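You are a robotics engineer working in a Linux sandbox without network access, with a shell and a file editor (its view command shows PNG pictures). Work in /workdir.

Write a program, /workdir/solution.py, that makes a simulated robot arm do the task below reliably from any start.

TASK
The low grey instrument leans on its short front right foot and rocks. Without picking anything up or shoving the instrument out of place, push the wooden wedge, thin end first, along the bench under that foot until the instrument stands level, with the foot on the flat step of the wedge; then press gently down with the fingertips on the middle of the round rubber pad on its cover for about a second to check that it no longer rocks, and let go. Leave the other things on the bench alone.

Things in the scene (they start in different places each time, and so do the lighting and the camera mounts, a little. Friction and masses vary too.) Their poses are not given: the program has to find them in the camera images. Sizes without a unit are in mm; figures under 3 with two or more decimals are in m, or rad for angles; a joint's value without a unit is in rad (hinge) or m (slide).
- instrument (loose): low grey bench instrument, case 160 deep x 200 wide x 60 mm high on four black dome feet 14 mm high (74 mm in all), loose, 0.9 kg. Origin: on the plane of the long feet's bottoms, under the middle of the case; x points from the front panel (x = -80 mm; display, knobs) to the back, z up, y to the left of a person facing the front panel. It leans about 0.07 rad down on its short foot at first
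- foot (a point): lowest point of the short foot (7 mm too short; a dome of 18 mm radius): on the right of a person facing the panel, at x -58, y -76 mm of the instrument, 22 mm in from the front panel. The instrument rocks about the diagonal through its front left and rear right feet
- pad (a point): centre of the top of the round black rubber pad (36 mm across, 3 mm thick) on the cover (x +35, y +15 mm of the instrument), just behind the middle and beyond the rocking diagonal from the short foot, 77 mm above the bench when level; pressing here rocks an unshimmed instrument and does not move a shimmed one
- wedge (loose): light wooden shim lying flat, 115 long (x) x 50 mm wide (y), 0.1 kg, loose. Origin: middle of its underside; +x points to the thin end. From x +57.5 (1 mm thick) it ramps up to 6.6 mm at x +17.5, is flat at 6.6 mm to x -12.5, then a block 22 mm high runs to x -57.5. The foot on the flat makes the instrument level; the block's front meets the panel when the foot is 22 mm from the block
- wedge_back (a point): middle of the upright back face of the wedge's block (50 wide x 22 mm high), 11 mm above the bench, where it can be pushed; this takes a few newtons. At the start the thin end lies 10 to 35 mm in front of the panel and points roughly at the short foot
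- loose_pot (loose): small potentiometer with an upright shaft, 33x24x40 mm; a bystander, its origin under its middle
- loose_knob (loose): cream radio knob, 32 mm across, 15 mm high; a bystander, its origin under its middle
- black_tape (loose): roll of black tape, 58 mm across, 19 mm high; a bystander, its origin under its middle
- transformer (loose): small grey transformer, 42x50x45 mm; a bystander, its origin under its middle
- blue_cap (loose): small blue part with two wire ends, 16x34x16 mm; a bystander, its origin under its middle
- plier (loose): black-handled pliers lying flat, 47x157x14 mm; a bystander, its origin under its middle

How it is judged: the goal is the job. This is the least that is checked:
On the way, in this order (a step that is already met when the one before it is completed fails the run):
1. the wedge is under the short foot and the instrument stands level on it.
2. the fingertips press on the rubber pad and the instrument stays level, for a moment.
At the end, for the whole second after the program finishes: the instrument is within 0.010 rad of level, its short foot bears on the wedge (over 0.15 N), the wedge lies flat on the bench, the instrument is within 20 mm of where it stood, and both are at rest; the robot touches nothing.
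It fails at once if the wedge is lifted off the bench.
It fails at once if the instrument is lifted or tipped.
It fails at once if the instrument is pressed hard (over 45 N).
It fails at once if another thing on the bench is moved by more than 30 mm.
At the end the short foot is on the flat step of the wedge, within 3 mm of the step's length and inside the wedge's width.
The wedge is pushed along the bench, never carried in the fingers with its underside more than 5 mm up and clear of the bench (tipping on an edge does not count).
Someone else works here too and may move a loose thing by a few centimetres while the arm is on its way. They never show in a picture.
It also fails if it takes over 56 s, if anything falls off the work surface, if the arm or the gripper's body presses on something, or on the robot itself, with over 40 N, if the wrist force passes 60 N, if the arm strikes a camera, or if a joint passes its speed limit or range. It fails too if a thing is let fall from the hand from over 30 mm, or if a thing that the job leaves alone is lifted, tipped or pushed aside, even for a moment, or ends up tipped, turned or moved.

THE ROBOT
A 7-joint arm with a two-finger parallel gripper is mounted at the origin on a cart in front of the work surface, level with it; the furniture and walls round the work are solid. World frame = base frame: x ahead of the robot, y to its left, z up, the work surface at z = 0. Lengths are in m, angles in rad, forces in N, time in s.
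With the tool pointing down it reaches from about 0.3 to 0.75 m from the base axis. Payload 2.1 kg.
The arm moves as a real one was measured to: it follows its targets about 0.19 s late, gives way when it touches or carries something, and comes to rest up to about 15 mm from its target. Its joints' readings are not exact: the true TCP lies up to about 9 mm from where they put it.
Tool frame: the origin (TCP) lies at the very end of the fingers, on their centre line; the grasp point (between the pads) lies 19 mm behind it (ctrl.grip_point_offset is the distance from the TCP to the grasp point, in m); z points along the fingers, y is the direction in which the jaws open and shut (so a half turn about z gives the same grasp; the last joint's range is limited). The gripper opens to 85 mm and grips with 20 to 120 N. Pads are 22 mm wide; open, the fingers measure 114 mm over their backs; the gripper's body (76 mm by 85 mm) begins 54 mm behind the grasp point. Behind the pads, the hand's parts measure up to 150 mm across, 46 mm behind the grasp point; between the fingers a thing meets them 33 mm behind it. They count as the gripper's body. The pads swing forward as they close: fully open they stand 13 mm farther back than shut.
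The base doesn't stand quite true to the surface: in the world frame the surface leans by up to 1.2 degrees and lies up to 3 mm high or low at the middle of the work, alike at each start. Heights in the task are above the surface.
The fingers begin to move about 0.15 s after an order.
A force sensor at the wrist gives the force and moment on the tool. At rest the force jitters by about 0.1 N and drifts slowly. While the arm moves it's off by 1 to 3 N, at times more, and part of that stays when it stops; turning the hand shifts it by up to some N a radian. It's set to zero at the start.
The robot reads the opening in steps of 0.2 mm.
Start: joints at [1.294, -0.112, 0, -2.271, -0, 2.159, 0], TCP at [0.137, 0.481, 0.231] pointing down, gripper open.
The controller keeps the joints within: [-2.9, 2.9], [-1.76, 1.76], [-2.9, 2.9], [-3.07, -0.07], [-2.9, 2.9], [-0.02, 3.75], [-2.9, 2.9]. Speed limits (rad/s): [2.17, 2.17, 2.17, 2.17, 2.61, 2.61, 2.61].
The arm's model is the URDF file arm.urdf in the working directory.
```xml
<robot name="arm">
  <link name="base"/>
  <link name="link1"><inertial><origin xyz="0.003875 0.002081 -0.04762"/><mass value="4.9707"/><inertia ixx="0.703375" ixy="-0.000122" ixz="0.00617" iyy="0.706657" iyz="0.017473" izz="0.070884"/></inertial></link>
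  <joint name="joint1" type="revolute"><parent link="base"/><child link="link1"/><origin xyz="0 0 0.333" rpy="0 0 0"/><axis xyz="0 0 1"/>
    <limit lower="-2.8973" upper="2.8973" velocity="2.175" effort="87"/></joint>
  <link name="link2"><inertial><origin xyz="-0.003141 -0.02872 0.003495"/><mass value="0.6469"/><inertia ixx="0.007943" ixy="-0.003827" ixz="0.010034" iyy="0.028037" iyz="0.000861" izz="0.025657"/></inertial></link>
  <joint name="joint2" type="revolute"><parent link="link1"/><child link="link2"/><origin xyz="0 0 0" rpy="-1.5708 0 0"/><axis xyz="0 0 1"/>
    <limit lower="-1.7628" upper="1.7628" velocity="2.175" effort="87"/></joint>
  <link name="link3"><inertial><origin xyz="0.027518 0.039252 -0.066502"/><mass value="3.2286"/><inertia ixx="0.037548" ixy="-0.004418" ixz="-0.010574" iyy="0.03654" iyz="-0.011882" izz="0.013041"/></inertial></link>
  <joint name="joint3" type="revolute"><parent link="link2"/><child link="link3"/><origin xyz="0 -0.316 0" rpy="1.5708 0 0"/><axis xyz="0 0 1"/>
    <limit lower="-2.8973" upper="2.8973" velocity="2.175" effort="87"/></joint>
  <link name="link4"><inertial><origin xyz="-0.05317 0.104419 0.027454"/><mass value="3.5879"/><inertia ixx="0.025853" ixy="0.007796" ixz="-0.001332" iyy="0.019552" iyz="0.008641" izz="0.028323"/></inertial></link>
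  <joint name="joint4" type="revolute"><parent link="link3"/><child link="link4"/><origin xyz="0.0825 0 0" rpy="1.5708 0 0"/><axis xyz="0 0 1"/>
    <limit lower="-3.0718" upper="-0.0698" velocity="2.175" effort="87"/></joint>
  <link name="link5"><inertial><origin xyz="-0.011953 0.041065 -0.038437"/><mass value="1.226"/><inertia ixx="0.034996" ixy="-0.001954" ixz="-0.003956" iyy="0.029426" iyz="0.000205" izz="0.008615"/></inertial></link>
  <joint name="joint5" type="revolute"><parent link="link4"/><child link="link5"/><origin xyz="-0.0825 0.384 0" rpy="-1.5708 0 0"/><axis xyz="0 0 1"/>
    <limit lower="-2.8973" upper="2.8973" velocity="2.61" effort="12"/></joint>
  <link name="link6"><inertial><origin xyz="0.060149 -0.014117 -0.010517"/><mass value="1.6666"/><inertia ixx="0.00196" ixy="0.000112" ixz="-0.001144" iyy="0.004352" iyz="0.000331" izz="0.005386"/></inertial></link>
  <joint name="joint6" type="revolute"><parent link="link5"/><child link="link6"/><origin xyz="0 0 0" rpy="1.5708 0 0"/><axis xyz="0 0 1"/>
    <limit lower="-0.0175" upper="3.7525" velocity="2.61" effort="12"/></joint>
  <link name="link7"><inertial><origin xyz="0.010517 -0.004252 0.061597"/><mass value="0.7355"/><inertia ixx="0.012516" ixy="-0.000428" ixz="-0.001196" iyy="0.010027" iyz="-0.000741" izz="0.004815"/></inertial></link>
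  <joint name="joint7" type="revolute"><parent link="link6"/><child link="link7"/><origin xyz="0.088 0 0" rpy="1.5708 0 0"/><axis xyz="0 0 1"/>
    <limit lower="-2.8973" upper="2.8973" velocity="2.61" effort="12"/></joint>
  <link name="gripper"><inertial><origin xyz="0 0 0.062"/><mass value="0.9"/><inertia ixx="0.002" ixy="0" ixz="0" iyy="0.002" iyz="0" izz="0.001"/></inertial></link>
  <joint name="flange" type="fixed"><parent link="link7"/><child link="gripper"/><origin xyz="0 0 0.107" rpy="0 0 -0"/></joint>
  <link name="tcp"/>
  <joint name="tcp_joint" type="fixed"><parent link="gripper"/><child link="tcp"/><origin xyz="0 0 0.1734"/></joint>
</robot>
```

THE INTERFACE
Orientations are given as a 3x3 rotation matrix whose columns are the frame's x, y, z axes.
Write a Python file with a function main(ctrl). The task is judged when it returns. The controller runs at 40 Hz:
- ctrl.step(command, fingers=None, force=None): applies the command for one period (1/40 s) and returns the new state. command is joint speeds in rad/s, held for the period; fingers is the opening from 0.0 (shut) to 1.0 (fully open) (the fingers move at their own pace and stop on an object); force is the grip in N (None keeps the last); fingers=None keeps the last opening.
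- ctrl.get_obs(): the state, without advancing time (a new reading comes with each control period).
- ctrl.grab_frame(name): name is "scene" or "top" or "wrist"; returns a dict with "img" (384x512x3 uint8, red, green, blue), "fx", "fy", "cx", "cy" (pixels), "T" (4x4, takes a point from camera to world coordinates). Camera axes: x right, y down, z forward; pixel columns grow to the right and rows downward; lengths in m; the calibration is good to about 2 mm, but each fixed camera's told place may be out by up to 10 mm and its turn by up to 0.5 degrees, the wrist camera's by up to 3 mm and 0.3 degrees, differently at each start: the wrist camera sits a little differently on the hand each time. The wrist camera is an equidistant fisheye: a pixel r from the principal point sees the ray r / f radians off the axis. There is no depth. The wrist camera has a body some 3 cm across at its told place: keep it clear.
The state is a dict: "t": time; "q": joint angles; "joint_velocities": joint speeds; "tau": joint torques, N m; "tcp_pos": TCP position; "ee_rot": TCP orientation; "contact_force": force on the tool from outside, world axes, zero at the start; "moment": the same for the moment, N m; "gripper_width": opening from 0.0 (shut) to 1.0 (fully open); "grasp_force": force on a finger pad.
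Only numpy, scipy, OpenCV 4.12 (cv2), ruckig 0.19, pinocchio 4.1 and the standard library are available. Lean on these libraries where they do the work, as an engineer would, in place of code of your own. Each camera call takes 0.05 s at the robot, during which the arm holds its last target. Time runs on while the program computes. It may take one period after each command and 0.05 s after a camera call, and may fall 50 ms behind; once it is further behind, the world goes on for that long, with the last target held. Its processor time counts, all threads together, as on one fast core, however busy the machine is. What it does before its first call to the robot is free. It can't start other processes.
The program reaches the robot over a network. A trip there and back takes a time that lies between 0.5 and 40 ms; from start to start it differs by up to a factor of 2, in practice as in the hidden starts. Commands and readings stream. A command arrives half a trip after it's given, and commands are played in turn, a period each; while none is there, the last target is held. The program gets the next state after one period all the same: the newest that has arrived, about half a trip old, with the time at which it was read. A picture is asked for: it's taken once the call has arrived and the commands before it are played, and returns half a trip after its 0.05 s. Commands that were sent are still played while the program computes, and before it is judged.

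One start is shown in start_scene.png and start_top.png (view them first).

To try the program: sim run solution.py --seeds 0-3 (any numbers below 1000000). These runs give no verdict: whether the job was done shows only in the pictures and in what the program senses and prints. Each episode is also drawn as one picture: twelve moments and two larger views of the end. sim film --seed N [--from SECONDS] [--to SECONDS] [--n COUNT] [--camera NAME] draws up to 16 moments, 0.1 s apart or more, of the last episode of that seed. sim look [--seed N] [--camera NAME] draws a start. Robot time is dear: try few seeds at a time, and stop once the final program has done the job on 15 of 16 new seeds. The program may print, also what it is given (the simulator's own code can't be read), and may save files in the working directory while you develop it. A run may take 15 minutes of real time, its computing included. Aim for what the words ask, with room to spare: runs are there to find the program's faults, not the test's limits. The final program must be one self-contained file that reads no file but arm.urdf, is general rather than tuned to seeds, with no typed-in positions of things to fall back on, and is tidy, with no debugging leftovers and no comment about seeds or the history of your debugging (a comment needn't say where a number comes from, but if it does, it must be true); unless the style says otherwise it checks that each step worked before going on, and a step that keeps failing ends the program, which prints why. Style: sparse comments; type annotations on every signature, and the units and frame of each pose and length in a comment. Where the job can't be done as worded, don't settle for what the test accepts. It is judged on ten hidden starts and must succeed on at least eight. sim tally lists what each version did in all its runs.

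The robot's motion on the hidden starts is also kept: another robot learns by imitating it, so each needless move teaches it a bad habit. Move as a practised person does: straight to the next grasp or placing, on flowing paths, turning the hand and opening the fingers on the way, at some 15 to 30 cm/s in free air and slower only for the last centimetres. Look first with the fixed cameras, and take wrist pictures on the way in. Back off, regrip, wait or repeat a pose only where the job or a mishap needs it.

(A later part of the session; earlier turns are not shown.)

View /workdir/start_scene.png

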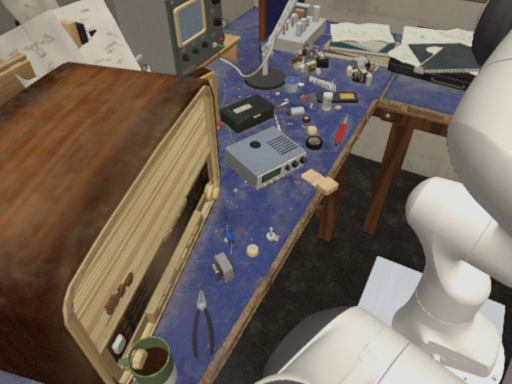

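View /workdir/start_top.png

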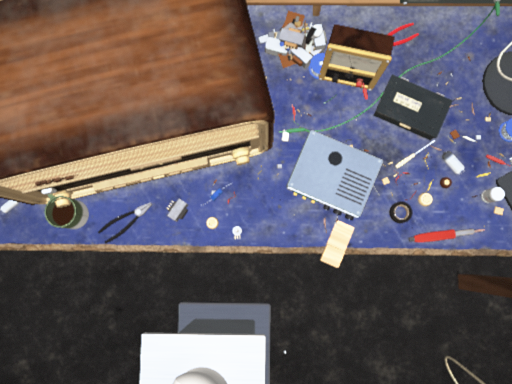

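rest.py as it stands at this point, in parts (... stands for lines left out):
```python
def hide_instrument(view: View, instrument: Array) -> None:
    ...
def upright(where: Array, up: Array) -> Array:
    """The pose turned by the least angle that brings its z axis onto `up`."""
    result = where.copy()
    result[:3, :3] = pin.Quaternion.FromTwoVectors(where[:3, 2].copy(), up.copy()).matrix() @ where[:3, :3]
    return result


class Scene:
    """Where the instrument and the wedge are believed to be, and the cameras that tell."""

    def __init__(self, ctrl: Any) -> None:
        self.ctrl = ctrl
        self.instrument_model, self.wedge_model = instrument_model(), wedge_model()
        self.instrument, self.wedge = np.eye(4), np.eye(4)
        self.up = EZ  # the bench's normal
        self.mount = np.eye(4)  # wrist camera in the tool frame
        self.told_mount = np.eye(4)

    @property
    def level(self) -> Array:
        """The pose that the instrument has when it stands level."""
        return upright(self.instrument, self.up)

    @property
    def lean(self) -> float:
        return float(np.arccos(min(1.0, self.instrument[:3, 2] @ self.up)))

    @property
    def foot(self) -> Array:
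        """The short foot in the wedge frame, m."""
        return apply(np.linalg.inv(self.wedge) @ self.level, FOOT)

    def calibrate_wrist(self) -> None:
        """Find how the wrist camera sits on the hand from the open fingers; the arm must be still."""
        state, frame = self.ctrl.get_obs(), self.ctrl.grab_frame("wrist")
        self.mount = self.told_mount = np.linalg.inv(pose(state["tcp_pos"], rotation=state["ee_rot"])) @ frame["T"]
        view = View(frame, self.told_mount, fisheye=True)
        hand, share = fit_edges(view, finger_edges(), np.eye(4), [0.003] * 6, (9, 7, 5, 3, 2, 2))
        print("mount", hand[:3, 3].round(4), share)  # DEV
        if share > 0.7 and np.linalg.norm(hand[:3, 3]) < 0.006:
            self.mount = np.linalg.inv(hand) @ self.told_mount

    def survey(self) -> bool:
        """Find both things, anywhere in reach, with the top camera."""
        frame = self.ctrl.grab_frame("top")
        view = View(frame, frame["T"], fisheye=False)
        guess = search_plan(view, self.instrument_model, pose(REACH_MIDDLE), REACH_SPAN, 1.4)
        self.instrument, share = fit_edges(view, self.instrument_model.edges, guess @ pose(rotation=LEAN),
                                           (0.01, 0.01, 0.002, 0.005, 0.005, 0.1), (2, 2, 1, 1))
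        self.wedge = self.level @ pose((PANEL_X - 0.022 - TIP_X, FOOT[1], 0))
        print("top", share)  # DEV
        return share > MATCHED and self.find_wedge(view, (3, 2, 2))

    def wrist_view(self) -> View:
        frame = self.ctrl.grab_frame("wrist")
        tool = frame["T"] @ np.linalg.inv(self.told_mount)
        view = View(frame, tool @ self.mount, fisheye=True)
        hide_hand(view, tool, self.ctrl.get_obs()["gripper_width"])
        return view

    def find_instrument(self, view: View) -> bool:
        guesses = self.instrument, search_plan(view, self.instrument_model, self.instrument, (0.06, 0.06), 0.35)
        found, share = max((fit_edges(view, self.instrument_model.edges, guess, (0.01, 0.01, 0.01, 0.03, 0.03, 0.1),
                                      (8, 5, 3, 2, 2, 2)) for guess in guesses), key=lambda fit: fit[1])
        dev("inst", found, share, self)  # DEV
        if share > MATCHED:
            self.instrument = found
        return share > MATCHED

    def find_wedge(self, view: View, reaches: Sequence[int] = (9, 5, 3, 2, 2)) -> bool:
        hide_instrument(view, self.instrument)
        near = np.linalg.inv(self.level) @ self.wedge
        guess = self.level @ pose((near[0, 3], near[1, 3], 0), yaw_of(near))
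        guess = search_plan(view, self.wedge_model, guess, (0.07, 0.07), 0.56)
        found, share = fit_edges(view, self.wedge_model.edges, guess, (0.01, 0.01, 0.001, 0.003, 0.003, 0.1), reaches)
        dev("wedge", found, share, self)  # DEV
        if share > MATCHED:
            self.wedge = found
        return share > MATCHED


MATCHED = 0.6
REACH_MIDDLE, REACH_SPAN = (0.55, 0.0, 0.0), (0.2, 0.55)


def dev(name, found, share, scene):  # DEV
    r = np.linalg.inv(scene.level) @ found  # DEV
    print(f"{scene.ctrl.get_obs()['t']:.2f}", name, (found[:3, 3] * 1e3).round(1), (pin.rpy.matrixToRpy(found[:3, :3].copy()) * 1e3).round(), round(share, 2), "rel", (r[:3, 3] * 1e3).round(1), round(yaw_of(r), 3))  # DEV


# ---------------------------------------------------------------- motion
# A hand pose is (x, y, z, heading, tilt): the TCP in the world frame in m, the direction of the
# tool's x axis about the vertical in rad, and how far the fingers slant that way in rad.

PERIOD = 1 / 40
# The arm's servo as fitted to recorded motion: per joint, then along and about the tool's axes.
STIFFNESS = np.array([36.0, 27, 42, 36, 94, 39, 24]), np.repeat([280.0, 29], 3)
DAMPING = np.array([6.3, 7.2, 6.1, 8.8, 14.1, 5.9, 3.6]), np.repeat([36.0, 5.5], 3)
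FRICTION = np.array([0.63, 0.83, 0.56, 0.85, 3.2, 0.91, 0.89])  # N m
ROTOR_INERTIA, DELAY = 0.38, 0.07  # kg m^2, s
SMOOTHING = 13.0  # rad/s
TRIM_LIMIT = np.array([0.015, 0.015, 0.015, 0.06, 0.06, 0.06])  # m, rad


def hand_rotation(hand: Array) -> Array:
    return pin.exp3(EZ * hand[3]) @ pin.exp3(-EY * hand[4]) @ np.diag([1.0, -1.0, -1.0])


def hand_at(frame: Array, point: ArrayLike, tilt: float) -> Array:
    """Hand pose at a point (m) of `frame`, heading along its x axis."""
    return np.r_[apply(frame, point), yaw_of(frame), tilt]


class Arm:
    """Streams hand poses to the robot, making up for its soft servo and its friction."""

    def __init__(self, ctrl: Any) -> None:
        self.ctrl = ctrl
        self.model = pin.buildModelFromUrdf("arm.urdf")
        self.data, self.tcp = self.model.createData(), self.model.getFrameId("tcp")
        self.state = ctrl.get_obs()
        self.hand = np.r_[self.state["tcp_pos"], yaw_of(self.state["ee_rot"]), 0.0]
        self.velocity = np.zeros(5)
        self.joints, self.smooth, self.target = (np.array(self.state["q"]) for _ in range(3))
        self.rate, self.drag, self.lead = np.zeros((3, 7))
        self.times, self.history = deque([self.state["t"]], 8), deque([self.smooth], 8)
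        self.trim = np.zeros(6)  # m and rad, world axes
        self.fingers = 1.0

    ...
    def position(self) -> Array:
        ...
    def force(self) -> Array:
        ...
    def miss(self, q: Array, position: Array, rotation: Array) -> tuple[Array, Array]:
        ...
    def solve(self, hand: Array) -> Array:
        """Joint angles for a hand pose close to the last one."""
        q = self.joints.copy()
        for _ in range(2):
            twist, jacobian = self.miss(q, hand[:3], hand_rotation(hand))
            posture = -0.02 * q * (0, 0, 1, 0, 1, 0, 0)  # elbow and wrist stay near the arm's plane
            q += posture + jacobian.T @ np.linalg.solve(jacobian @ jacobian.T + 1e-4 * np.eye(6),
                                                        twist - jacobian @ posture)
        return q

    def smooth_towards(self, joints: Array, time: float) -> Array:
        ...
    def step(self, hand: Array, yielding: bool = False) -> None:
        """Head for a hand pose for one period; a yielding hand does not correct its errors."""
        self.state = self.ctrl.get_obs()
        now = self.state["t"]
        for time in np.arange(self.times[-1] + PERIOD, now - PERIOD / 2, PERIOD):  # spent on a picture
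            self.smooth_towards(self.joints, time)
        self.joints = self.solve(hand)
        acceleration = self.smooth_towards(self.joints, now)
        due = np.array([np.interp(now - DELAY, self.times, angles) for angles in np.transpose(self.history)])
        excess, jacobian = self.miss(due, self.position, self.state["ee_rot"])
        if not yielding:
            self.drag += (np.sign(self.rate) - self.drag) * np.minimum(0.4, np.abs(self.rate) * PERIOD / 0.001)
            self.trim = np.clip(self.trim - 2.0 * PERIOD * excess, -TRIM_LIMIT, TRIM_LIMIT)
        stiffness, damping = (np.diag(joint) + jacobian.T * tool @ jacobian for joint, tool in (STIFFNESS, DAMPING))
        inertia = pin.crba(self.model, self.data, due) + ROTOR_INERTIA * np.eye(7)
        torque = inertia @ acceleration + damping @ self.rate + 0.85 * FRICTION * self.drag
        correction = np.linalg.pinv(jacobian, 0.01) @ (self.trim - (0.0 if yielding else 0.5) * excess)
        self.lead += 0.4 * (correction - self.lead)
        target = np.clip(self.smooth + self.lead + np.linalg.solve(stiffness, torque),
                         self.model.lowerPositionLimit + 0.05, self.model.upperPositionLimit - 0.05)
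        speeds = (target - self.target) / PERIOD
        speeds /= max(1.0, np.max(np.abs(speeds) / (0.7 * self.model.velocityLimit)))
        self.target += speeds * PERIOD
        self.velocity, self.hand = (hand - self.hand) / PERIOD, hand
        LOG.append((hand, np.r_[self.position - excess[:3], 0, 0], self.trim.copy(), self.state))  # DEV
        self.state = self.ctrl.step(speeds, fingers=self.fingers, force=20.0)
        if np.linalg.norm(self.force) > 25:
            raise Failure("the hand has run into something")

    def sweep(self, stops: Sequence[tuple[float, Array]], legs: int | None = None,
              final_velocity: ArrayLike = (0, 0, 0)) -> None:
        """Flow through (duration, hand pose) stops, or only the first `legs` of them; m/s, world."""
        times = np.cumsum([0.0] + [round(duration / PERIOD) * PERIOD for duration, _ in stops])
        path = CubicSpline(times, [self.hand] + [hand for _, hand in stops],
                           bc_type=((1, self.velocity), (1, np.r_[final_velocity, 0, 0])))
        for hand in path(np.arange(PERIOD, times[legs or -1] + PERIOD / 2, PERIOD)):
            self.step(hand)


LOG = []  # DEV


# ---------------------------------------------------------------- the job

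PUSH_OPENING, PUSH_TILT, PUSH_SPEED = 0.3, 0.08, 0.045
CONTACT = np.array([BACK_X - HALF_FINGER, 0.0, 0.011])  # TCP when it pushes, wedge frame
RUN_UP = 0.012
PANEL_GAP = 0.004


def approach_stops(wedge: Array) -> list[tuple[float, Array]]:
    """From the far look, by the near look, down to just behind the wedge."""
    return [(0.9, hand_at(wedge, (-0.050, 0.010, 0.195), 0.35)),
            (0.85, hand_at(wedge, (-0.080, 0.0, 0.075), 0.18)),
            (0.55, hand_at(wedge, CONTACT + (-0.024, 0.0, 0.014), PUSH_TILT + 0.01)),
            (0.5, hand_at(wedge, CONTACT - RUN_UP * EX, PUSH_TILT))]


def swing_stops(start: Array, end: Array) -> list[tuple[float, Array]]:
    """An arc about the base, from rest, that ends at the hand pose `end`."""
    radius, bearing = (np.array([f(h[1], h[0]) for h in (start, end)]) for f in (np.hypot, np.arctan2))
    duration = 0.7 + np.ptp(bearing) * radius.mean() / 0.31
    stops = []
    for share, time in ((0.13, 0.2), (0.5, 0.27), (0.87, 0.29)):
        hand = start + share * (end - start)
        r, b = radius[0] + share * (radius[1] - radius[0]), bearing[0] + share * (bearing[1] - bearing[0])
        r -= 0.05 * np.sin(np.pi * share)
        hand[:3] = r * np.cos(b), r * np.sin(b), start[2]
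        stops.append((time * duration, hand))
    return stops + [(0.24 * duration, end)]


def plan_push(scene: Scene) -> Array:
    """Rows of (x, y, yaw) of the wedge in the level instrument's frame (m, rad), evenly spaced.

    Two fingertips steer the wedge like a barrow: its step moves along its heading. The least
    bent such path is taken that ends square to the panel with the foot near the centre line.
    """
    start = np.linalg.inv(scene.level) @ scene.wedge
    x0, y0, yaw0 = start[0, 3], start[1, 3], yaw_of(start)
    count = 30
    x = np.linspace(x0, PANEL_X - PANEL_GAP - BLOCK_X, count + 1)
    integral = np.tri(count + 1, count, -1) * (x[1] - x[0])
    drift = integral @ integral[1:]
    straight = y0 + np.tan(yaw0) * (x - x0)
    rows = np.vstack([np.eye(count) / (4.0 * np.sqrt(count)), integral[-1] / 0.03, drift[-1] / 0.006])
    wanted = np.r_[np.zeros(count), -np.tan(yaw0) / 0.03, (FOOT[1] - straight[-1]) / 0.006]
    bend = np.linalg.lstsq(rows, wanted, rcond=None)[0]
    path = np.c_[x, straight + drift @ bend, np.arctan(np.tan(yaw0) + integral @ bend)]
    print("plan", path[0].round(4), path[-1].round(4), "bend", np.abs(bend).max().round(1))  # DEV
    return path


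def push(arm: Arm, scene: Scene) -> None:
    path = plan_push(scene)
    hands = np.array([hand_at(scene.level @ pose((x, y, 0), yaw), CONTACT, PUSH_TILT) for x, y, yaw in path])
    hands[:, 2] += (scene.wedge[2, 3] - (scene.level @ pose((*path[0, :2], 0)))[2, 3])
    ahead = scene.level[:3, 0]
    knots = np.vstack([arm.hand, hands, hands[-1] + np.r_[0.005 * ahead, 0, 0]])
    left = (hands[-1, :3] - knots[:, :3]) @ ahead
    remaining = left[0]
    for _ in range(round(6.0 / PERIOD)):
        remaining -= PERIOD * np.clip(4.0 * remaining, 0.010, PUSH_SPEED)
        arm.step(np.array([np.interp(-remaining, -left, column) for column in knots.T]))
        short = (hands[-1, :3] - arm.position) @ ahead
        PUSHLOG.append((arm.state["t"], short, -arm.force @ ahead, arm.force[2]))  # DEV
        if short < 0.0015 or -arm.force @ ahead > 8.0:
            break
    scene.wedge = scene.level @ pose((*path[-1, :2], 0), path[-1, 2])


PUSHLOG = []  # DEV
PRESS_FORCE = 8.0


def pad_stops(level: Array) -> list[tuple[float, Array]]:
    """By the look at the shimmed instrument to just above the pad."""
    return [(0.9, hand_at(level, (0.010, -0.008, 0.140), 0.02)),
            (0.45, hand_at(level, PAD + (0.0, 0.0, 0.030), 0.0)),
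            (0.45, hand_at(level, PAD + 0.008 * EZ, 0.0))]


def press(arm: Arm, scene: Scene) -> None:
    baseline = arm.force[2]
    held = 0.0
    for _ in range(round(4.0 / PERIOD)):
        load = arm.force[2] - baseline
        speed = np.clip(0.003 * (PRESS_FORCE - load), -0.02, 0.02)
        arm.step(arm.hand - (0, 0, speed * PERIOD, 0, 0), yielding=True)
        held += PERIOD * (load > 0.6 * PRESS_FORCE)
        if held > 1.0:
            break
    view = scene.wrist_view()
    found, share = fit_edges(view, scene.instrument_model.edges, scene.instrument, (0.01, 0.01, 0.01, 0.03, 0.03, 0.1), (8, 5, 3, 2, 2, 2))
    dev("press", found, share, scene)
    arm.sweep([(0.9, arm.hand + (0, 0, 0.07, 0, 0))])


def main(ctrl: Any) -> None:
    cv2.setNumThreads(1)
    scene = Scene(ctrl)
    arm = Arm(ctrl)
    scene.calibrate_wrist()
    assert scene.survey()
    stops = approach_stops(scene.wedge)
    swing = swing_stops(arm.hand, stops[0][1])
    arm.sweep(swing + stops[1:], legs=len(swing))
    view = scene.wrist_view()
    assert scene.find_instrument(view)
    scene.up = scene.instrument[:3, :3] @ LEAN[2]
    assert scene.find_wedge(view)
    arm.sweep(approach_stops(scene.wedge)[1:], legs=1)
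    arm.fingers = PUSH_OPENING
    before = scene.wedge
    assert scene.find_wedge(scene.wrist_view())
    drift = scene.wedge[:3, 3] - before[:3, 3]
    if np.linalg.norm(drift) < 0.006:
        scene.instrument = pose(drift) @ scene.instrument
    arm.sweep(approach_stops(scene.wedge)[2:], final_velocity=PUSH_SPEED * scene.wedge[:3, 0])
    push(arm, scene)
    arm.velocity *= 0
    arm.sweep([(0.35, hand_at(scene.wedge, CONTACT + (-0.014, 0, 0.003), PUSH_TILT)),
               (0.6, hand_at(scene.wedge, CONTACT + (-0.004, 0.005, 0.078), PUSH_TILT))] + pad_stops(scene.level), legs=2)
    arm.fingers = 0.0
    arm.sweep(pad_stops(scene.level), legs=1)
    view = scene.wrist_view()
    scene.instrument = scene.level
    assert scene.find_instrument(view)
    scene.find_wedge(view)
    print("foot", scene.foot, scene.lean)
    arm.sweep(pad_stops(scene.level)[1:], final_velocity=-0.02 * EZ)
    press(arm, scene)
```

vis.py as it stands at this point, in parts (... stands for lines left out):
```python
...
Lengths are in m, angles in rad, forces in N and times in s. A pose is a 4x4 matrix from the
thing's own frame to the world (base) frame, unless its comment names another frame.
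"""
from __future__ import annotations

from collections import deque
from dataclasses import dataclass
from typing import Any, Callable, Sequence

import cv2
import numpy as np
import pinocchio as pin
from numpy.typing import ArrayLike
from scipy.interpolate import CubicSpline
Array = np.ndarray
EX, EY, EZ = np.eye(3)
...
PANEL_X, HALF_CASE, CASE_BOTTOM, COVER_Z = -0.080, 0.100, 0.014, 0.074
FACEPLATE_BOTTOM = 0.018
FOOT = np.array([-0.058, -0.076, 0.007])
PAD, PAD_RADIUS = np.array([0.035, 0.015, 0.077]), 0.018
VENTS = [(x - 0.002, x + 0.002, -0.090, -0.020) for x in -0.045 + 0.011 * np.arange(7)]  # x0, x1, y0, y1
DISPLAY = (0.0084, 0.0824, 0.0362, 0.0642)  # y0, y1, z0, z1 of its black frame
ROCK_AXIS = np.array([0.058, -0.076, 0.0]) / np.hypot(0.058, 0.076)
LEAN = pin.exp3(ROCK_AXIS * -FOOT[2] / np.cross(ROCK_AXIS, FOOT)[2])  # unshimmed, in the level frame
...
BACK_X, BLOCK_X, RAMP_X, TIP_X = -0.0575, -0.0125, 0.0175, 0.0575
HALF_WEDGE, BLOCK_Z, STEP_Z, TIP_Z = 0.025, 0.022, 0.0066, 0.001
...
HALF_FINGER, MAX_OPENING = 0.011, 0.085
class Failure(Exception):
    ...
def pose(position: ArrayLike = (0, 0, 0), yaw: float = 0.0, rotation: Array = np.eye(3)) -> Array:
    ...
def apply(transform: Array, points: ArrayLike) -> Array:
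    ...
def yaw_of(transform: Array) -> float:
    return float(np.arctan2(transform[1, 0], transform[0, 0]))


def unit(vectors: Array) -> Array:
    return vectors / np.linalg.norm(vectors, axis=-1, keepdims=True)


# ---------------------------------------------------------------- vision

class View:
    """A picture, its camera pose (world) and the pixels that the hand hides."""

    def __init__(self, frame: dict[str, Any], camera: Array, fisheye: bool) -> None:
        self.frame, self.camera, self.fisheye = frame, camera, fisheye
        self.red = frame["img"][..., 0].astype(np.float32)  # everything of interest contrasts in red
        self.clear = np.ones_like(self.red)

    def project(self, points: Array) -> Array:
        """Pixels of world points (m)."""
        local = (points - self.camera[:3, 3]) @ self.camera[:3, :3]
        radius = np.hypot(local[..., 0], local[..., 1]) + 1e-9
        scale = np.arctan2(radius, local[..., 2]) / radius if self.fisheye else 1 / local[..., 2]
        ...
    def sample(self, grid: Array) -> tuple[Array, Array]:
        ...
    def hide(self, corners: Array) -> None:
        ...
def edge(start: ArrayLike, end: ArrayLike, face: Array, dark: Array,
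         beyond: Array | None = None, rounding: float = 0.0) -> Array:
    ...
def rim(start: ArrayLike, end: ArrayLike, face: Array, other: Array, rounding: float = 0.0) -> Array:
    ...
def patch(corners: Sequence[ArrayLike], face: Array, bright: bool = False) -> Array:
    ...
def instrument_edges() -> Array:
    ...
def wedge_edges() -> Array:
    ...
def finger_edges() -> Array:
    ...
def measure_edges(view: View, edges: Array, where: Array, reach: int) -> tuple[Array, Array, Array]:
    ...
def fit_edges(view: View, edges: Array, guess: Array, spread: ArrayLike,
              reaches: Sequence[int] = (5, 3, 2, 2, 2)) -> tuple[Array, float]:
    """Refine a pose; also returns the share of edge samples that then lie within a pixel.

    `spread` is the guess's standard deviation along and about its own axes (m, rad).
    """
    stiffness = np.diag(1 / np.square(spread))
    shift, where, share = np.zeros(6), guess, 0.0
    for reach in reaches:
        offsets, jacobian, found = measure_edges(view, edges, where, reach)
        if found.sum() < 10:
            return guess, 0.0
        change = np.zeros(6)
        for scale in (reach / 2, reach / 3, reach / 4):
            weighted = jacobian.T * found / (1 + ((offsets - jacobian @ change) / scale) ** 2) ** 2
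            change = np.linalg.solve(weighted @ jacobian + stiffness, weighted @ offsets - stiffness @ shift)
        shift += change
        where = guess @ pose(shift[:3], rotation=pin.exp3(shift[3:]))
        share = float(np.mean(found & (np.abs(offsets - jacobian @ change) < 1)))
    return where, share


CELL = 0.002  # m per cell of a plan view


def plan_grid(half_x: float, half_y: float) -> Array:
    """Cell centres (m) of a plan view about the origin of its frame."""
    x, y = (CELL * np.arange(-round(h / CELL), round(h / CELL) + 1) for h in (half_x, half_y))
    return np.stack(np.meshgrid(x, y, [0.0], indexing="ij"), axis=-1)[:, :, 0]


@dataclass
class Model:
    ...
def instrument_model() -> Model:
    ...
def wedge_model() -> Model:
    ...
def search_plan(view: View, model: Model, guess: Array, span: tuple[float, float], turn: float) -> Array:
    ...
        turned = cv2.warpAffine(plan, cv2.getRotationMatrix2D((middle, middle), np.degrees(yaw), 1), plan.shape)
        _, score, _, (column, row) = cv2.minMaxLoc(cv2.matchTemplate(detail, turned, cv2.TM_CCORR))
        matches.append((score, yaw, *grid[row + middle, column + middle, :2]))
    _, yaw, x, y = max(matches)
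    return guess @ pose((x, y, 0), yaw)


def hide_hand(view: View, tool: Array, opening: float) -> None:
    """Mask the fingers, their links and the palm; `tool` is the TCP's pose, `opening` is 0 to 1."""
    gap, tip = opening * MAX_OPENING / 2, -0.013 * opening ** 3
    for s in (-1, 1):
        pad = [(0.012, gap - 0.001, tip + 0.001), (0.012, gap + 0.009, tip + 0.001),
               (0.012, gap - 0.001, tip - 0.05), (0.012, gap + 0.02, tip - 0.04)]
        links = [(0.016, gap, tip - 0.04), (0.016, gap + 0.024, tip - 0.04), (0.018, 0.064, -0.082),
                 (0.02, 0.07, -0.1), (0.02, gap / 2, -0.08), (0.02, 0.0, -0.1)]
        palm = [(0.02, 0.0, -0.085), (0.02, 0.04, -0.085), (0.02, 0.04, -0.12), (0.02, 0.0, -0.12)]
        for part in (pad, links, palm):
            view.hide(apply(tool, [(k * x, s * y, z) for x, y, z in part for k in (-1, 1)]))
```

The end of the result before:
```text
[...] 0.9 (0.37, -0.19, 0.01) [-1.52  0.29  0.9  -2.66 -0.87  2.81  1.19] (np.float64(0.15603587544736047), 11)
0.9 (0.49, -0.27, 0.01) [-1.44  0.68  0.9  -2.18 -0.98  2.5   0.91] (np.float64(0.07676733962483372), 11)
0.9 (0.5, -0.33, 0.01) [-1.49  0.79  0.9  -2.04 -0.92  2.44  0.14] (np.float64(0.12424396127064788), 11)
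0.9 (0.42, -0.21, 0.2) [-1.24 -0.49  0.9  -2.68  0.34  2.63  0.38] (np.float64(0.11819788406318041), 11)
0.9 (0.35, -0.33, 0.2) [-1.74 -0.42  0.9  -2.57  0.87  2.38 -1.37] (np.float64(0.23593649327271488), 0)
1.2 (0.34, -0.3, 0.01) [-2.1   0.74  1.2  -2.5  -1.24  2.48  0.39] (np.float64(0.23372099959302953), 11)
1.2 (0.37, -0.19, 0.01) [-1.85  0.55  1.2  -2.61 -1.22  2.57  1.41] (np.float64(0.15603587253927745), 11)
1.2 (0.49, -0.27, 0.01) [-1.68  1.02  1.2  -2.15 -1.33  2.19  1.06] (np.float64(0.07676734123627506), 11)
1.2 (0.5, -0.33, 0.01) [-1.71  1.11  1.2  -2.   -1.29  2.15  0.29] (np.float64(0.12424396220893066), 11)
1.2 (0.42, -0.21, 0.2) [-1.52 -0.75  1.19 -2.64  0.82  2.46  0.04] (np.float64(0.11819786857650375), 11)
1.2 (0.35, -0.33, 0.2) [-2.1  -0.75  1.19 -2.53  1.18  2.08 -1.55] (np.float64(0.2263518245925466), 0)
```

```bash
cd /workdir; python - <<'E'
v=open('vis.py').read();s=open('rest.py').read()
head=s[:s.index("class Scene")]
arm=s[s.index("# ---------------------------------------------------------------- motion"):s.index("# ---------------------------------------------------------------- the job")]
scene='''class Scene:
    """Where the instrument and the wedge are believed to be, and the cameras that tell."""

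    def __init__(self, ctrl: Any) -> None:
        self.ctrl = ctrl
        self.instrument_model, self.wedge_model = instrument_model(), wedge_model()
        self.instrument, self.wedge = np.eye(4), np.eye(4)
        self.up = EZ  # the bench's normal, world frame
        self.mount = self.told_mount = np.eye(4)  # wrist camera's pose in the tool frame

    @property
    def level(self) -> Array:
        """The pose that the instrument has when it stands level."""
        return upright(self.instrument, self.up)

    @property
    def lean(self) -> float:
        return float(np.arccos(min(1.0, self.instrument[:3, 2] @ self.up)))

    @property
    def shim(self) -> Array:
        """The wedge's pose in the level instrument's frame."""
        return np.linalg.inv(self.level) @ self.wedge

    @property
    def foot(self) -> Array:
        """The short foot in the wedge frame, m."""
        return apply(np.linalg.inv(self.shim), FOOT)

    def calibrate_wrist(self) -> None:
        """Find how the wrist camera sits on the hand from the open fingers; the arm must be still."""
        state, frame = self.ctrl.get_obs(), self.ctrl.grab_frame("wrist")
        self.mount = self.told_mount = np.linalg.inv(pose(state["tcp_pos"], rotation=state["ee_rot"])) @ frame["T"]
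        view = View(frame, self.told_mount, fisheye=True)
        hand, share = fit_edges(view, finger_edges(), np.eye(4), [0.003] * 6, (9, 7, 5, 3, 2, 2))
        print("mount", hand[:3, 3].round(4), round(share, 2))  # DEV
        if share > MATCHED and np.linalg.norm(hand[:3, 3]) < 0.006:
            self.mount = np.linalg.inv(hand) @ self.told_mount

    def survey(self) -> bool:
        """Find both things, anywhere in reach, with the top camera."""
        frame = self.ctrl.grab_frame("top")
        view = View(frame, frame["T"], fisheye=False)
        guess = search_plan(view, self.instrument_model, pose(REACH_MIDDLE), REACH_SPAN, 1.4)
        self.instrument, share = fit_edges(view, self.instrument_model.edges, guess @ pose(rotation=LEAN),
                                           (0.01, 0.01, 0.002, 0.005, 0.005, 0.1), (2, 2, 1, 1))
        self.wedge = self.level @ pose((PANEL_X - 0.022 - TIP_X, FOOT[1], 0))
        print("top", round(share, 2))  # DEV
        return share > MATCHED and self.find_wedge(view, self.shim, (3, 2, 2))

    def wrist_view(self) -> View:
        frame = self.ctrl.grab_frame("wrist")
        tool = frame["T"] @ np.linalg.inv(self.told_mount)
        view = View(frame, tool @ self.mount, fisheye=True)
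        hide_hand(view, tool, self.ctrl.get_obs()["gripper_width"])
        return view

    def find_instrument(self, view: View, guess: Array) -> bool:
        found, share = locate(view, self.instrument_model, guess, (0.01, 0.01, 0.01, 0.03, 0.03, 0.1))
        dev("inst", found, share, self)  # DEV
        if share > MATCHED:
            self.instrument = found
        return share > MATCHED

    def instrument_stayed(self, view: View) -> bool:
        """Whether the part of the instrument that shows is still where it was."""
        found, share = fit_edges(view, self.instrument_model.edges, self.instrument,
                                 (0.002, 0.002, 0.001, 0.003, 0.003, 0.005), (6, 4, 2, 2))
        dev("stay", found, share, self)  # DEV
        return share > STAYED and np.linalg.norm(apply(found, FOOT) - apply(self.instrument, FOOT)) < DRIFT

    def find_wedge(self, view: View, shim: Array, reaches: Sequence[int] = REACHES) -> bool:
        """`shim` is where the wedge is expected, in the level instrument's frame."""
        hide_instrument(view, self.instrument)
        guess = self.level @ pose((shim[0, 3], shim[1, 3], 0), yaw_of(shim))
        found, share = locate(view, self.wedge_model, guess, (0.01, 0.01, 0.001, 0.003, 0.003, 0.1), reaches)
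        dev("wedge", found, share, self)  # DEV
        if share > MATCHED:
            self.wedge = found
        return share > MATCHED


def dev(name, found, share, scene):  # DEV
    r = np.linalg.inv(scene.level) @ found  # DEV
    np.set_printoptions(suppress=True)  # DEV
    print(f"{scene.ctrl.get_obs()['t']:.2f}", name, (found[:3, 3] * 1e3).round(1), (pin.rpy.matrixToRpy(found[:3, :3].copy()) * 1e3).round(), round(share, 2), "rel", (r[:3, 3] * 1e3).round(1), round(yaw_of(r), 3))  # DEV


'''
loc='''

def locate(view: View, model: Model, guess: Array, spread: ArrayLike,
           reaches: Sequence[int] = REACHES) -> tuple[Array, float]:
    """Fit a thing at the guessed pose or, if that is not convincing, some centimetres around it."""
    near = fit_edges(view, model.edges, guess, spread, reaches)
    if near[1] > CERTAIN:
        return near
    wide = fit_edges(view, model.edges, search_plan(view, model, guess, (0.07, 0.07), 0.56), spread, reaches)
    return max(near, wide, key=lambda fit: fit[1])
'''
v=v.replace('''# ---------------------------------------------------------------- vision
''','''# ---------------------------------------------------------------- vision

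CELL = 0.002  # m per cell of a plan view
REACHES = (8, 5, 3, 2, 2, 2)  # pixels searched either side of an edge, pass by pass
STAYED, MATCHED, CERTAIN = 0.45, 0.6, 0.84  # shares of a model's edges found
DRIFT = 0.006  # m by which two looks at an unmoved thing may differ
REACH_MIDDLE, REACH_SPAN = (0.55, 0.0, 0.0), (0.2, 0.55)  # the arm's workspace, m, world frame

''').replace('''CELL = 0.002  # m per cell of a plan view


def plan_grid''','def plan_grid').replace("reaches: Sequence[int] = (5, 3, 2, 2, 2))","reaches: Sequence[int])").replace("Any, Callable, Sequence","Any, Sequence")
v=v.replace('''

def hide_hand''',loc+'''

def hide_hand''')
arm=arm.replace('''# A hand pose is (x, y, z, heading, tilt): the TCP in the world frame in m, the direction of the
# tool's x axis about the vertical in rad, and how far the fingers slant that way in rad.''','''# A hand pose is (x, y, z, heading, tilt, roll, elbow): the TCP in the world frame in m; in rad, the
# direction of the tool's x axis about the vertical, how far the fingers slant that way and to the
# left of it, and how far the elbow (joint 3) swings out to the right.''')
arm=arm.replace("pin.exp3(-EY * hand[4]) @","pin.exp3(-EY * hand[4]) @ pin.exp3(EX * hand[5]) @")
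arm=arm.replace("tilt: float) -> Array","tilt: float, roll: float = 0.0, elbow: float = 0.0) -> Array").replace("yaw_of(frame), tilt]","yaw_of(frame), tilt, roll, elbow]")
arm=arm.replace('["ee_rot"]), 0.0]','["ee_rot"]), 0.0, 0.0, 0.0]').replace("self.velocity = np.zeros(5)","self.velocity = np.zeros(7)").replace("final_velocity, 0, 0]","final_velocity, 0, 0, 0, 0]")
arm=arm.replace("posture = -0.02 * q * (0, 0, 1, 0, 1, 0, 0)  # elbow and wrist stay near the arm's plane","posture = 0.05 * np.array([0, 0, hand[6] - q[2], 0, -0.8 * hand[6] - q[4], 0, 0])")
arm=arm.replace('''        if np.linalg.norm(self.force) > 25:
            raise Failure("the hand has run into something")''','''        if np.linalg.norm(self.force) > 25 or abs(self.state["tau"][0]) > 14:
            raise Failure("the arm has run into something")''')
arm=arm.replace("class Arm:",'''Stops = list[tuple[float, Array]]  # (duration of the leg, hand pose at its end)


class Arm:''').replace("stops: Sequence[tuple[float, Array]]","stops: Stops").replace('"""Flow through (duration, hand pose) stops, or only the first `legs` of them; m/s, world."""','"""Flow through the stops, or only the first `legs` of them; the velocity is in m/s, world axes."""')
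job='''# ---------------------------------------------------------------- the job

ATTEMPTS = 3
PUSH_OPENING, TILT, PUSH_SPEED, PUSH_LIMIT = 0.3, 0.08, 0.045, 7.0
CONTACT = np.array([BACK_X - HALF_FINGER, 0.0, 0.011])  # TCP while it pushes, m, wedge frame
PANEL_GAP = 0.004  # m left between the block and the panel
PRESS_FORCE, PRESS_SPEED = 8.0, 0.02
# At the pad the hand leans and the elbow swings to the right, to keep the forearm off the furniture.
PAD_ROLL, PAD_ELBOW = 0.16, 1.1


def approach_stops(wedge: Array) -> Stops:
    """By the far look and the near look down to just behind the wedge."""
    return [(1.2, hand_at(wedge, (-0.050, 0.010, 0.195), 0.35)),
            (0.85, hand_at(wedge, (-0.080, 0.0, 0.075), 0.20)),
            (0.55, hand_at(wedge, CONTACT + (-0.024, 0.0, 0.014), TILT + 0.01)),
            (0.5, hand_at(wedge, CONTACT - 0.012 * EX, TILT))]


def pad_stops(level: Array) -> Stops:
    """By the look at the shimmed instrument to just above the pad."""
    spot = PAD + (0.004, 0.003, 0.0)  # the leaning fingertips touch behind and right of the TCP
    return [(0.95, hand_at(level, (0.005, -0.012, 0.135), TILT, 0.8 * PAD_ROLL, PAD_ELBOW)),
            (0.5, hand_at(level, spot + 0.028 * EZ, TILT, PAD_ROLL, PAD_ELBOW)),
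            (0.45, hand_at(level, spot + 0.007 * EZ, TILT, PAD_ROLL, PAD_ELBOW))]


def swing_stops(start: Array, end: Array) -> Stops:
    """An arc about the base between two hand poses, from rest, drawn in a little at its middle."""
    radii, bearings = (np.array([f(h[1], h[0]) for h in (start, end)]) for f in (np.hypot, np.arctan2))
    duration = 0.7 + np.ptp(bearings) * radii.mean() / 0.31
    stops = []
    for share, time in ((0.13, 0.2), (0.5, 0.27), (0.87, 0.29)):
        hand = start + share * (end - start)
        radius = np.interp(share, (0, 1), radii) - 0.06 * np.sin(np.pi * share)
        bearing = np.interp(share, (0, 1), bearings)
        hand[:3] = radius * np.cos(bearing), radius * np.sin(bearing), start[2]
        stops.append((time * duration, hand))
    return stops + [(0.24 * duration, end)]


def plan_push(shim: Array) -> Array:
    """Rows of (x, y, yaw) that take the wedge from pose `shim` home (m, rad; level instrument's frame).

    Two fingertips steer the wedge like a barrow: its step moves along its heading. The least
    bent such path is taken that ends square to the panel with the foot near the centre line.
    """
    count, slope = 30, np.tan(yaw_of(shim))
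    x = np.linspace(shim[0, 3], max(PANEL_X - PANEL_GAP - BLOCK_X, shim[0, 3] + 0.002), count + 1)
    turn = np.tri(count + 1, count, -1) * (x[1] - x[0])
    drift = turn @ turn[1:]
    straight = shim[1, 3] + slope * (x - x[0])
    rows = np.vstack([np.eye(count) / (4.0 * np.sqrt(count)), turn[-1] / 0.03, drift[-1] / 0.006])
    wanted = np.r_[np.zeros(count), -slope / 0.03, (FOOT[1] - straight[-1]) / 0.006]
    bend = np.linalg.lstsq(rows, wanted, rcond=None)[0]
    path = np.c_[x, straight + drift @ bend, np.arctan(slope + turn @ bend)]
    print("plan", path[0].round(4), path[-1].round(4), "bend", np.abs(bend).max().round(1))  # DEV
    return path


def far_look(arm: Arm, scene: Scene, first: bool) -> bool:
    """Move to where the wrist camera sees both things, and locate them."""
    arm.fingers = 1.0
    stops = approach_stops(scene.wedge)
    way = swing_stops(arm.hand, stops[0][1]) if first else stops[:1]
    arm.sweep(way + stops[1:], legs=len(way))
    view, shim = scene.wrist_view(), scene.shim
    if not scene.find_instrument(view, scene.instrument):
        return False
    if first:
        scene.up = scene.instrument[:3, :3] @ LEAN[2]
    return scene.find_wedge(view, shim)


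def near_look(arm: Arm, scene: Scene) -> bool:
    """Start down to the wedge; False if either thing has been moved since the far look."""
    arm.sweep(approach_stops(scene.wedge)[1:], legs=1)
    view, before = scene.wrist_view(), scene.wedge
    if not (scene.instrument_stayed(view) and scene.find_wedge(view, scene.shim)):
        return False
    drift = scene.wedge[:3, 3] - before[:3, 3]
    if np.linalg.norm(drift) > DRIFT:
        return False
    scene.instrument = pose(drift) @ scene.instrument  # the joint readings' error has changed on the way down
    return True


def push(arm: Arm, scene: Scene) -> None:
    """Come down behind the wedge and steer it under the foot."""
    path = plan_push(scene.shim)
    poses = [scene.level @ pose((x, y, scene.shim[2, 3]), yaw) for x, y, yaw in path]
    hands = np.array([hand_at(wedge, CONTACT, TILT) for wedge in poses])
    arm.fingers = PUSH_OPENING
    arm.sweep(approach_stops(scene.wedge)[2:], final_velocity=PUSH_SPEED * scene.wedge[:3, 0])
    ahead, idle = scene.level[:3, 0], arm.force
    knots = np.vstack([arm.hand, hands, hands[-1] + np.r_[0.005 * ahead, 0, 0, 0, 0]])
    marks = (knots[:, :3] - hands[-1, :3]) @ ahead
    mark = marks[0]
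    for _ in range(round(5.0 / PERIOD)):
        mark += PERIOD * np.clip(-4.0 * mark, 0.010, PUSH_SPEED)
        arm.step(np.array([np.interp(mark, marks, column) for column in knots.T]))
        reached = (arm.position - hands[-1, :3]) @ ahead
        PUSHLOG.append((arm.state["t"], -reached, (idle - arm.force) @ ahead, arm.force[2]))  # DEV
        if reached > -0.0015 or (idle - arm.force) @ ahead > PUSH_LIMIT:
            break
    scene.wedge = poses[np.argmin(np.abs(marks[1:-1] - reached))]


def check_shim(arm: Arm, scene: Scene) -> bool:
    """Leave the wedge, and see on the way to the pad whether the foot stands on the step."""
    arm.velocity = np.zeros(7)
    away = [(0.35, hand_at(scene.wedge, CONTACT + (-0.014, 0.0, 0.003), TILT)),
            (0.6, hand_at(scene.wedge, CONTACT + (-0.004, 0.005, 0.078), TILT, 0.2 * PAD_ROLL, 0.6 * PAD_ELBOW))]
    arm.sweep(away + pad_stops(scene.level), legs=2)
    arm.fingers = 0.0
    arm.sweep(pad_stops(scene.level), legs=1)
    view, shim = scene.wrist_view(), scene.shim
    if not (scene.find_instrument(view, scene.level) and scene.find_wedge(view, shim)):
        return False
    x, y, _ = scene.foot
    print(f"foot at x {x * 1e3:.1f}, y {y * 1e3:.1f} mm on the wedge; lean {scene.lean:.3f} rad")
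    return BLOCK_X < x < RAMP_X and abs(y) < HALF_WEDGE - 0.002 and scene.lean < 0.04


def press(arm: Arm, scene: Scene) -> bool:
    """Press on the pad for a second and let go; True if the instrument stood firm."""
    arm.sweep(pad_stops(scene.level)[1:], final_velocity=-PRESS_SPEED * EZ)
    idle, floor, held = arm.force[2], arm.hand[2] - 0.03, 0.0
    for _ in range(round(4.0 / PERIOD)):
        load = arm.force[2] - idle
        held += PERIOD * (load > 0.6 * PRESS_FORCE)
        if held > 1.0 or arm.hand[2] < floor:
            break
        speed = np.clip(0.003 * (PRESS_FORCE - load), -PRESS_SPEED, PRESS_SPEED)
        arm.step(arm.hand - np.r_[speed * PERIOD * EZ, 0, 0, 0, 0], yielding=load > 1.5 or held > 0)
    resting = scene.instrument
    seen = scene.find_instrument(scene.wrist_view(), resting)
    rock = np.linalg.norm(np.cross(resting[:3, 2], scene.instrument[:3, 2]))
    print(f"pressed for {held:.1f} s; the instrument turned by {rock:.3f} rad")
    print("tcp on pad", (apply(np.linalg.inv(scene.instrument), arm.position) - PAD).round(4))  # DEV
    arm.sweep([(0.8, arm.hand + np.r_[0.06 * EZ, 0, 0, 0, 0])])
    return held > 1.0 and seen and rock < 0.03


def shim_instrument(arm: Arm, scene: Scene) -> None:
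    scene.calibrate_wrist()
    if not any(scene.survey() for _ in range(ATTEMPTS)):
        raise Failure("the top camera does not show the instrument and the wedge")
    for attempt in range(ATTEMPTS + 1):
        if not far_look(arm, scene, first=attempt == 0):
            trouble = "the wrist camera does not show the instrument and the wedge"
        elif not near_look(arm, scene):
            trouble = "the instrument or the wedge has moved"
        else:
            push(arm, scene)
            if not check_shim(arm, scene):
                trouble = "the foot is not on the wedge's step"
            elif any(press(arm, scene) for _ in range(2)):
                return
            else:
                trouble = "the instrument does not stand firm when pressed"
        print(trouble)
    raise Failure(trouble)


PUSHLOG = []  # DEV


def main(ctrl: Any) -> None:
    cv2.setNumThreads(1)
    scene, arm = Scene(ctrl), Arm(ctrl)
    try:
        shim_instrument(arm, scene)
        print("done: the instrument stands level and firm")
    except Failure as failure:
        print(f"stopped: {failure}")
'''
open('src.py','w').write(v+head+scene+arm+job)
E
cat > sumr.py <<'E'
import sys,re,pickle,numpy as np,clr
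for n in re.findall(r'data/r_\d+.pkl',open('o.txt').read()):
    F,St,L,P=pickle.load(open(n,'rb'));c=[(*clr.clear(o['q']),o['t']) for _,o in St];c=min(c)
    P=np.array(P or [[0,0,0,0]]);E=np.array([o['tcp_pos']-d[:3] for h,d,tr,o in L]);T=np.array([l[3]['t'] for l in L]);k=(T>P[0,0]-.6)&(T<P[-1,0])
    print(n,'clear',round(c[0]*1e3),c[1],round(c[2],1),'tau1',round(max(abs(o['tau'][0]) for _,o in St),1),'pushF',P[:,2].max().round(1),'err push',(abs(E[k]).max(0)*1e3).round(1) if k.any() else 0,'all',(abs(E).max(0)*1e3).round(1),'stalls',np.diff(T)[np.diff(T)>.05].round(2))
E
cat src.py wrap.py > dev.py; sim run dev.py --seeds 4,1,8,10 2>&1 | tee o.txt; python sumr.py
```

```text
seed 4: ran (15.12 s, 0.18 s of it while the program computed)
  peaks (forces smoothed over 0.04 s; joint_speed as a share of its limit): {'wrist_N': 8.18, 'joint_speed': 0.47}
  printed:
    mount [-0.0007 -0.0003  0.0018] 1.0
    top 0.89
    0.32 wedge [ 453.6 -254.7   -0. ] [  -0.    0. -909.] 1.0 rel [-154.6  -79.8    0. ] -0.15
    3.85 inst [ 640.8 -314.4    6.5] [  49.  -90. -746.] 0.99 rel [22.2  5.6  6.5] 0.012
    3.85 wedge [ 470.2 -266.9    2. ] [   7.  -29. -910.] 1.0 rel [-157.6  -80.8    0.4] -0.165
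    4.78 stay [ 640.  -313.6    6. ] [  49.  -90. -747.] 1.0 rel [-1.1  0.  -0.4] -0.002
    4.78 wedge [ 469.2 -264.8    1.8] [   7.  -29. -908.] 1.0 rel [-159.8  -79.9    0.3] -0.163
    plan [-0.1576 -0.0808 -0.1628] [-0.0715 -0.0798  0.0029] bend 8.0
    10.38 inst [ 636.5 -316.4    2.9] [  -2.  -34. -752.] 0.89 rel [ 0.4 -5.3 -3.4] -0.007
    10.38 wedge [ 532.5 -326.5    0.7] [   3.  -30. -747.] 1.0 rel [-69.1 -78.5  -0. ] 0.005
    foot at x 11.2, y 2.4 mm on the wedge; lean 0.006 rad
    13.00 inst [ 635.7 -315.7    1.4] [  -2.  -31. -754.] 1.0 rel [-1.2 -0.1 -1.5] -0.003
    pressed for 1.0 s; the instrument turned by 0.003 rad
    tcp on pad [0.0057 0.0024 0.0024]
    done: the instrument stands level and firm
    data/r_340666.pkl
seed 1: ran (15.65 s, 0.23 s of it while the program computed)
  peaks (forces smoothed over 0.04 s; joint_speed as a share of its limit): {'wrist_N': 9.59, 'joint_speed': 0.46}
  printed:
    mount [ 0.0009  0.0017 -0.0008] 1.0
    top 0.87
    0.32 wedge [ 415.7 -304.9    0.5] [  -0.   -0. -268.] 1.0 rel [-163.1  -78.8    0. ] -0.039
    4.12 inst [ 607.8 -287.     4. ] [  30.  -82. -228.] 0.99 rel [ 19.9 -17.6   3.5] 0.001
    4.17 wedge [ 429.4 -326.6    1.8] [ -15.  -23. -278.] 0.88 rel [-164.9  -78.9    0.1] -0.05
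    5.09 stay [ 607.3 -284.7    3.8] [  29.  -83. -229.] 0.97 rel [-1.   2.1 -0.1] -0.002
    5.09 wedge [ 428.4 -324.4    2. ] [ -16.  -23. -273.] 0.88 rel [-166.3  -77.     0.4] -0.045
    plan [-0.1649 -0.0789 -0.0452] [-0.0715 -0.0773  0.0012] bend 2.9
    10.85 inst [ 606.5 -286.1    1.7] [ -17.  -28. -232.] 0.89 rel [-0.1 -1.3 -2.4] -0.004
    10.85 wedge [ 521.3 -342.9    1.3] [ -17.  -22. -228.] 1.0 rel [-69.9 -74.9  -0.2] 0.004
    foot at x 11.9, y -1.2 mm on the wedge; lean 0.006 rad
    13.53 inst [ 605.9 -284.8    0.9] [ -15.  -24. -235.] 0.99 rel [-0.9  1.2 -0.8] -0.003
    pressed for 1.0 s; the instrument turned by 0.004 rad
    tcp on pad [0.0049 0.0016 0.0022]
    done: the instrument stands level and firm
    data/r_337935.pkl
seed 8: ran (19.86 s, 0.23 s of it while the program computed)
  peaks (forces smoothed over 0.04 s; joint_speed as a share of its limit): {'wrist_N': 9.93, 'joint_speed': 0.46}
  printed:
    mount [ 0.0006  0.0009 -0.0004] 0.93
    top 0.87
    0.32 wedge [ 418.9 -309.7    0.8] [   0.    0. -377.] 0.95 rel [-150.6  -79.9    0. ] -0.049
    4.12 inst [ 594.  -283.6    5. ] [  35.  -83. -330.] 0.99 rel [6.7 1.3 4.1] -0.002
    4.18 wedge [ 432.2 -313.4    2.8] [ -10.  -23. -392.] 0.84 rel [-143.5  -80.6    0.2] -0.062
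    5.12 stay [ 593.7 -282.     4.9] [  34.  -83. -330.] 1.0 rel [-0.8  1.4 -0.1] -0.001
    5.12 wedge [ 425.3 -309.     2.7] [ -10.  -23. -388.] 0.84 rel [-151.4  -78.7    0.2] -0.059
    the instrument or the wedge has moved
    6.41 inst [ 594.5 -283.1    5.5] [  35.  -84. -329.] 0.99 rel [0.3 0.6 0.5] -0.0
    6.41 wedge [ 433.1 -313.2    3.3] [ -10.  -23. -391.] 0.91 rel [-143.   -80.6    0.1] -0.062
    7.34 stay [ 593.4 -281.9    5.1] [  34.  -84. -329.] 1.0 rel [-1.4  0.8 -0.4] -0.001
    7.34 wedge [ 424.8 -308.9    3. ] [ -10.  -23. -389.] 0.8 rel [-152.2  -79.2    0. ] -0.06
    the instrument or the wedge has moved
    8.62 inst [ 594.2 -283.     5.6] [  35.  -82. -329.] 0.99 rel [-0.2  0.   0.1] -0.001
    8.62 wedge [ 426.2 -310.3    3.3] [ -10.  -23. -391.] 0.8 rel [-150.3  -80.1    0.2] -0.063
    9.56 stay [ 593.1 -281.8    5.1] [  35.  -83. -329.] 1.0 rel [-1.5  0.8 -0.4] -0.001
    9.56 wedge [ 424.9 -308.9    3.2] [ -10.  -23. -389.] 0.78 rel [-152.   -79.1    0.1] -0.061
    plan [-0.1503 -0.0801 -0.0611] [-0.0715 -0.0786  0.0021] bend 4.3
    14.99 inst [ 594.1 -282.5    2.5] [  -6.  -28. -331.] 0.93 rel [ 1.3 -0.4 -2.9] -0.003
    14.99 wedge [ 501.9 -332.3    1.6] [ -11.  -22. -334.] 0.95 rel [-71.  -77.1  -0.1] -0.002
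    foot at x 13.0, y 1.1 mm on the wedge; lean 0.007 rad
    17.73 inst [ 592.8 -281.5    1.4] [  -8.  -25. -334.] 1.0 rel [-1.6  0.5 -1. ] -0.003
    pressed for 1.0 s; the instrument turned by 0.003 rad
    tcp on pad [0.0065 0.0024 0.0014]
    done: the instrument stands level and firm
    data/r_315328.pkl
seed 10: ran (15.57 s, 0.17 s of it while the program computed)
  peaks (forces smoothed over 0.04 s; joint_speed as a share of its limit): {'wrist_N': 8.91, 'joint_speed': 0.47}
  printed:
    mount [0.0016 0.0016 0.001 ] 1.0
    top 0.91
    0.32 wedge [ 451.2 -290.5    0.4] [   0.   -0. -532.] 1.0 rel [-157.9  -89.7    0. ] 0.181
    4.03 inst [ 639.6 -337.5    6.6] [  45.  -89. -707.] 0.97 rel [15.2 -1.9  6.1] 0.007
    4.03 wedge [ 459.5 -302.4    2.5] [  -6.  -28. -540.] 0.98 rel [-160.   -90.1    0.4] 0.166
    4.96 stay [ 639.7 -335.5    6.4] [  44.  -89. -706.] 0.93 rel [-1.2  1.6 -0.1] -0.001
    4.96 wedge [ 459.  -300.5    2.5] [  -6.  -28. -537.] 1.0 rel [-161.6  -89.     0.4] 0.168
    plan [-0.16   -0.0901  0.168 ] [-0.0715 -0.078   0.0035] bend 5.3
    10.62 inst [ 636.9 -338.2    3. ] [  -4.  -33. -713.] 0.91 rel [-0.2 -3.4 -3.5] -0.007
    10.62 wedge [ 534.2 -351.2    1. ] [  -1.  -28. -707.] 1.0 rel [-69.2 -77.   -0.1] 0.005
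    foot at x 11.2, y 0.9 mm on the wedge; lean 0.006 rad
    13.44 inst [ 635.9 -337.3    1.7] [  -6.  -29. -715.] 0.99 rel [-1.4  0.  -1.2] -0.003
    pressed for 1.0 s; the instrument turned by 0.004 rad
    tcp on pad [0.0061 0.0023 0.0022]
    done: the instrument stands level and firm
    data/r_329379.pkl
seed 1 drawn, picture: /workdir/pics/film_15_1.png
seed 4 drawn, picture: /workdir/pics/film_15_4.png
seed 8 drawn, picture: /workdir/pics/film_15_8.png
seed 10 drawn, picture: /workdir/pics/film_15_10.png
4 run
data/r_340666.pkl clear 52 0 11.1 tau1 2.1 pushF 2.7 err push [3.  1.9 1.8] all [4.6 4.  9.5] stalls [0.11 0.1  0.1  0.1 ]
data/r_337935.pkl clear 41 0 11.7 tau1 1.7 pushF 2.8 err push [2.1 2.  2.4] all [5.3 4.7 9.7] stalls [0.15 0.1  0.11 0.1 ]
data/r_315328.pkl clear 50 0 15.8 tau1 1.7 pushF 2.4 err push [2.5 2.3 2.8] all [5.3 4.5 9.9] stalls [0.17 0.12 0.11 0.11 0.11 0.11 0.11 0.11]
data/r_329379.pkl clear 67 0 11.4 tau1 2.1 pushF 1.5 err push [2.6 3.3 3.3] all [ 5.   3.3 12. ] stalls [0.11 0.11 0.11 0.1 ]
```

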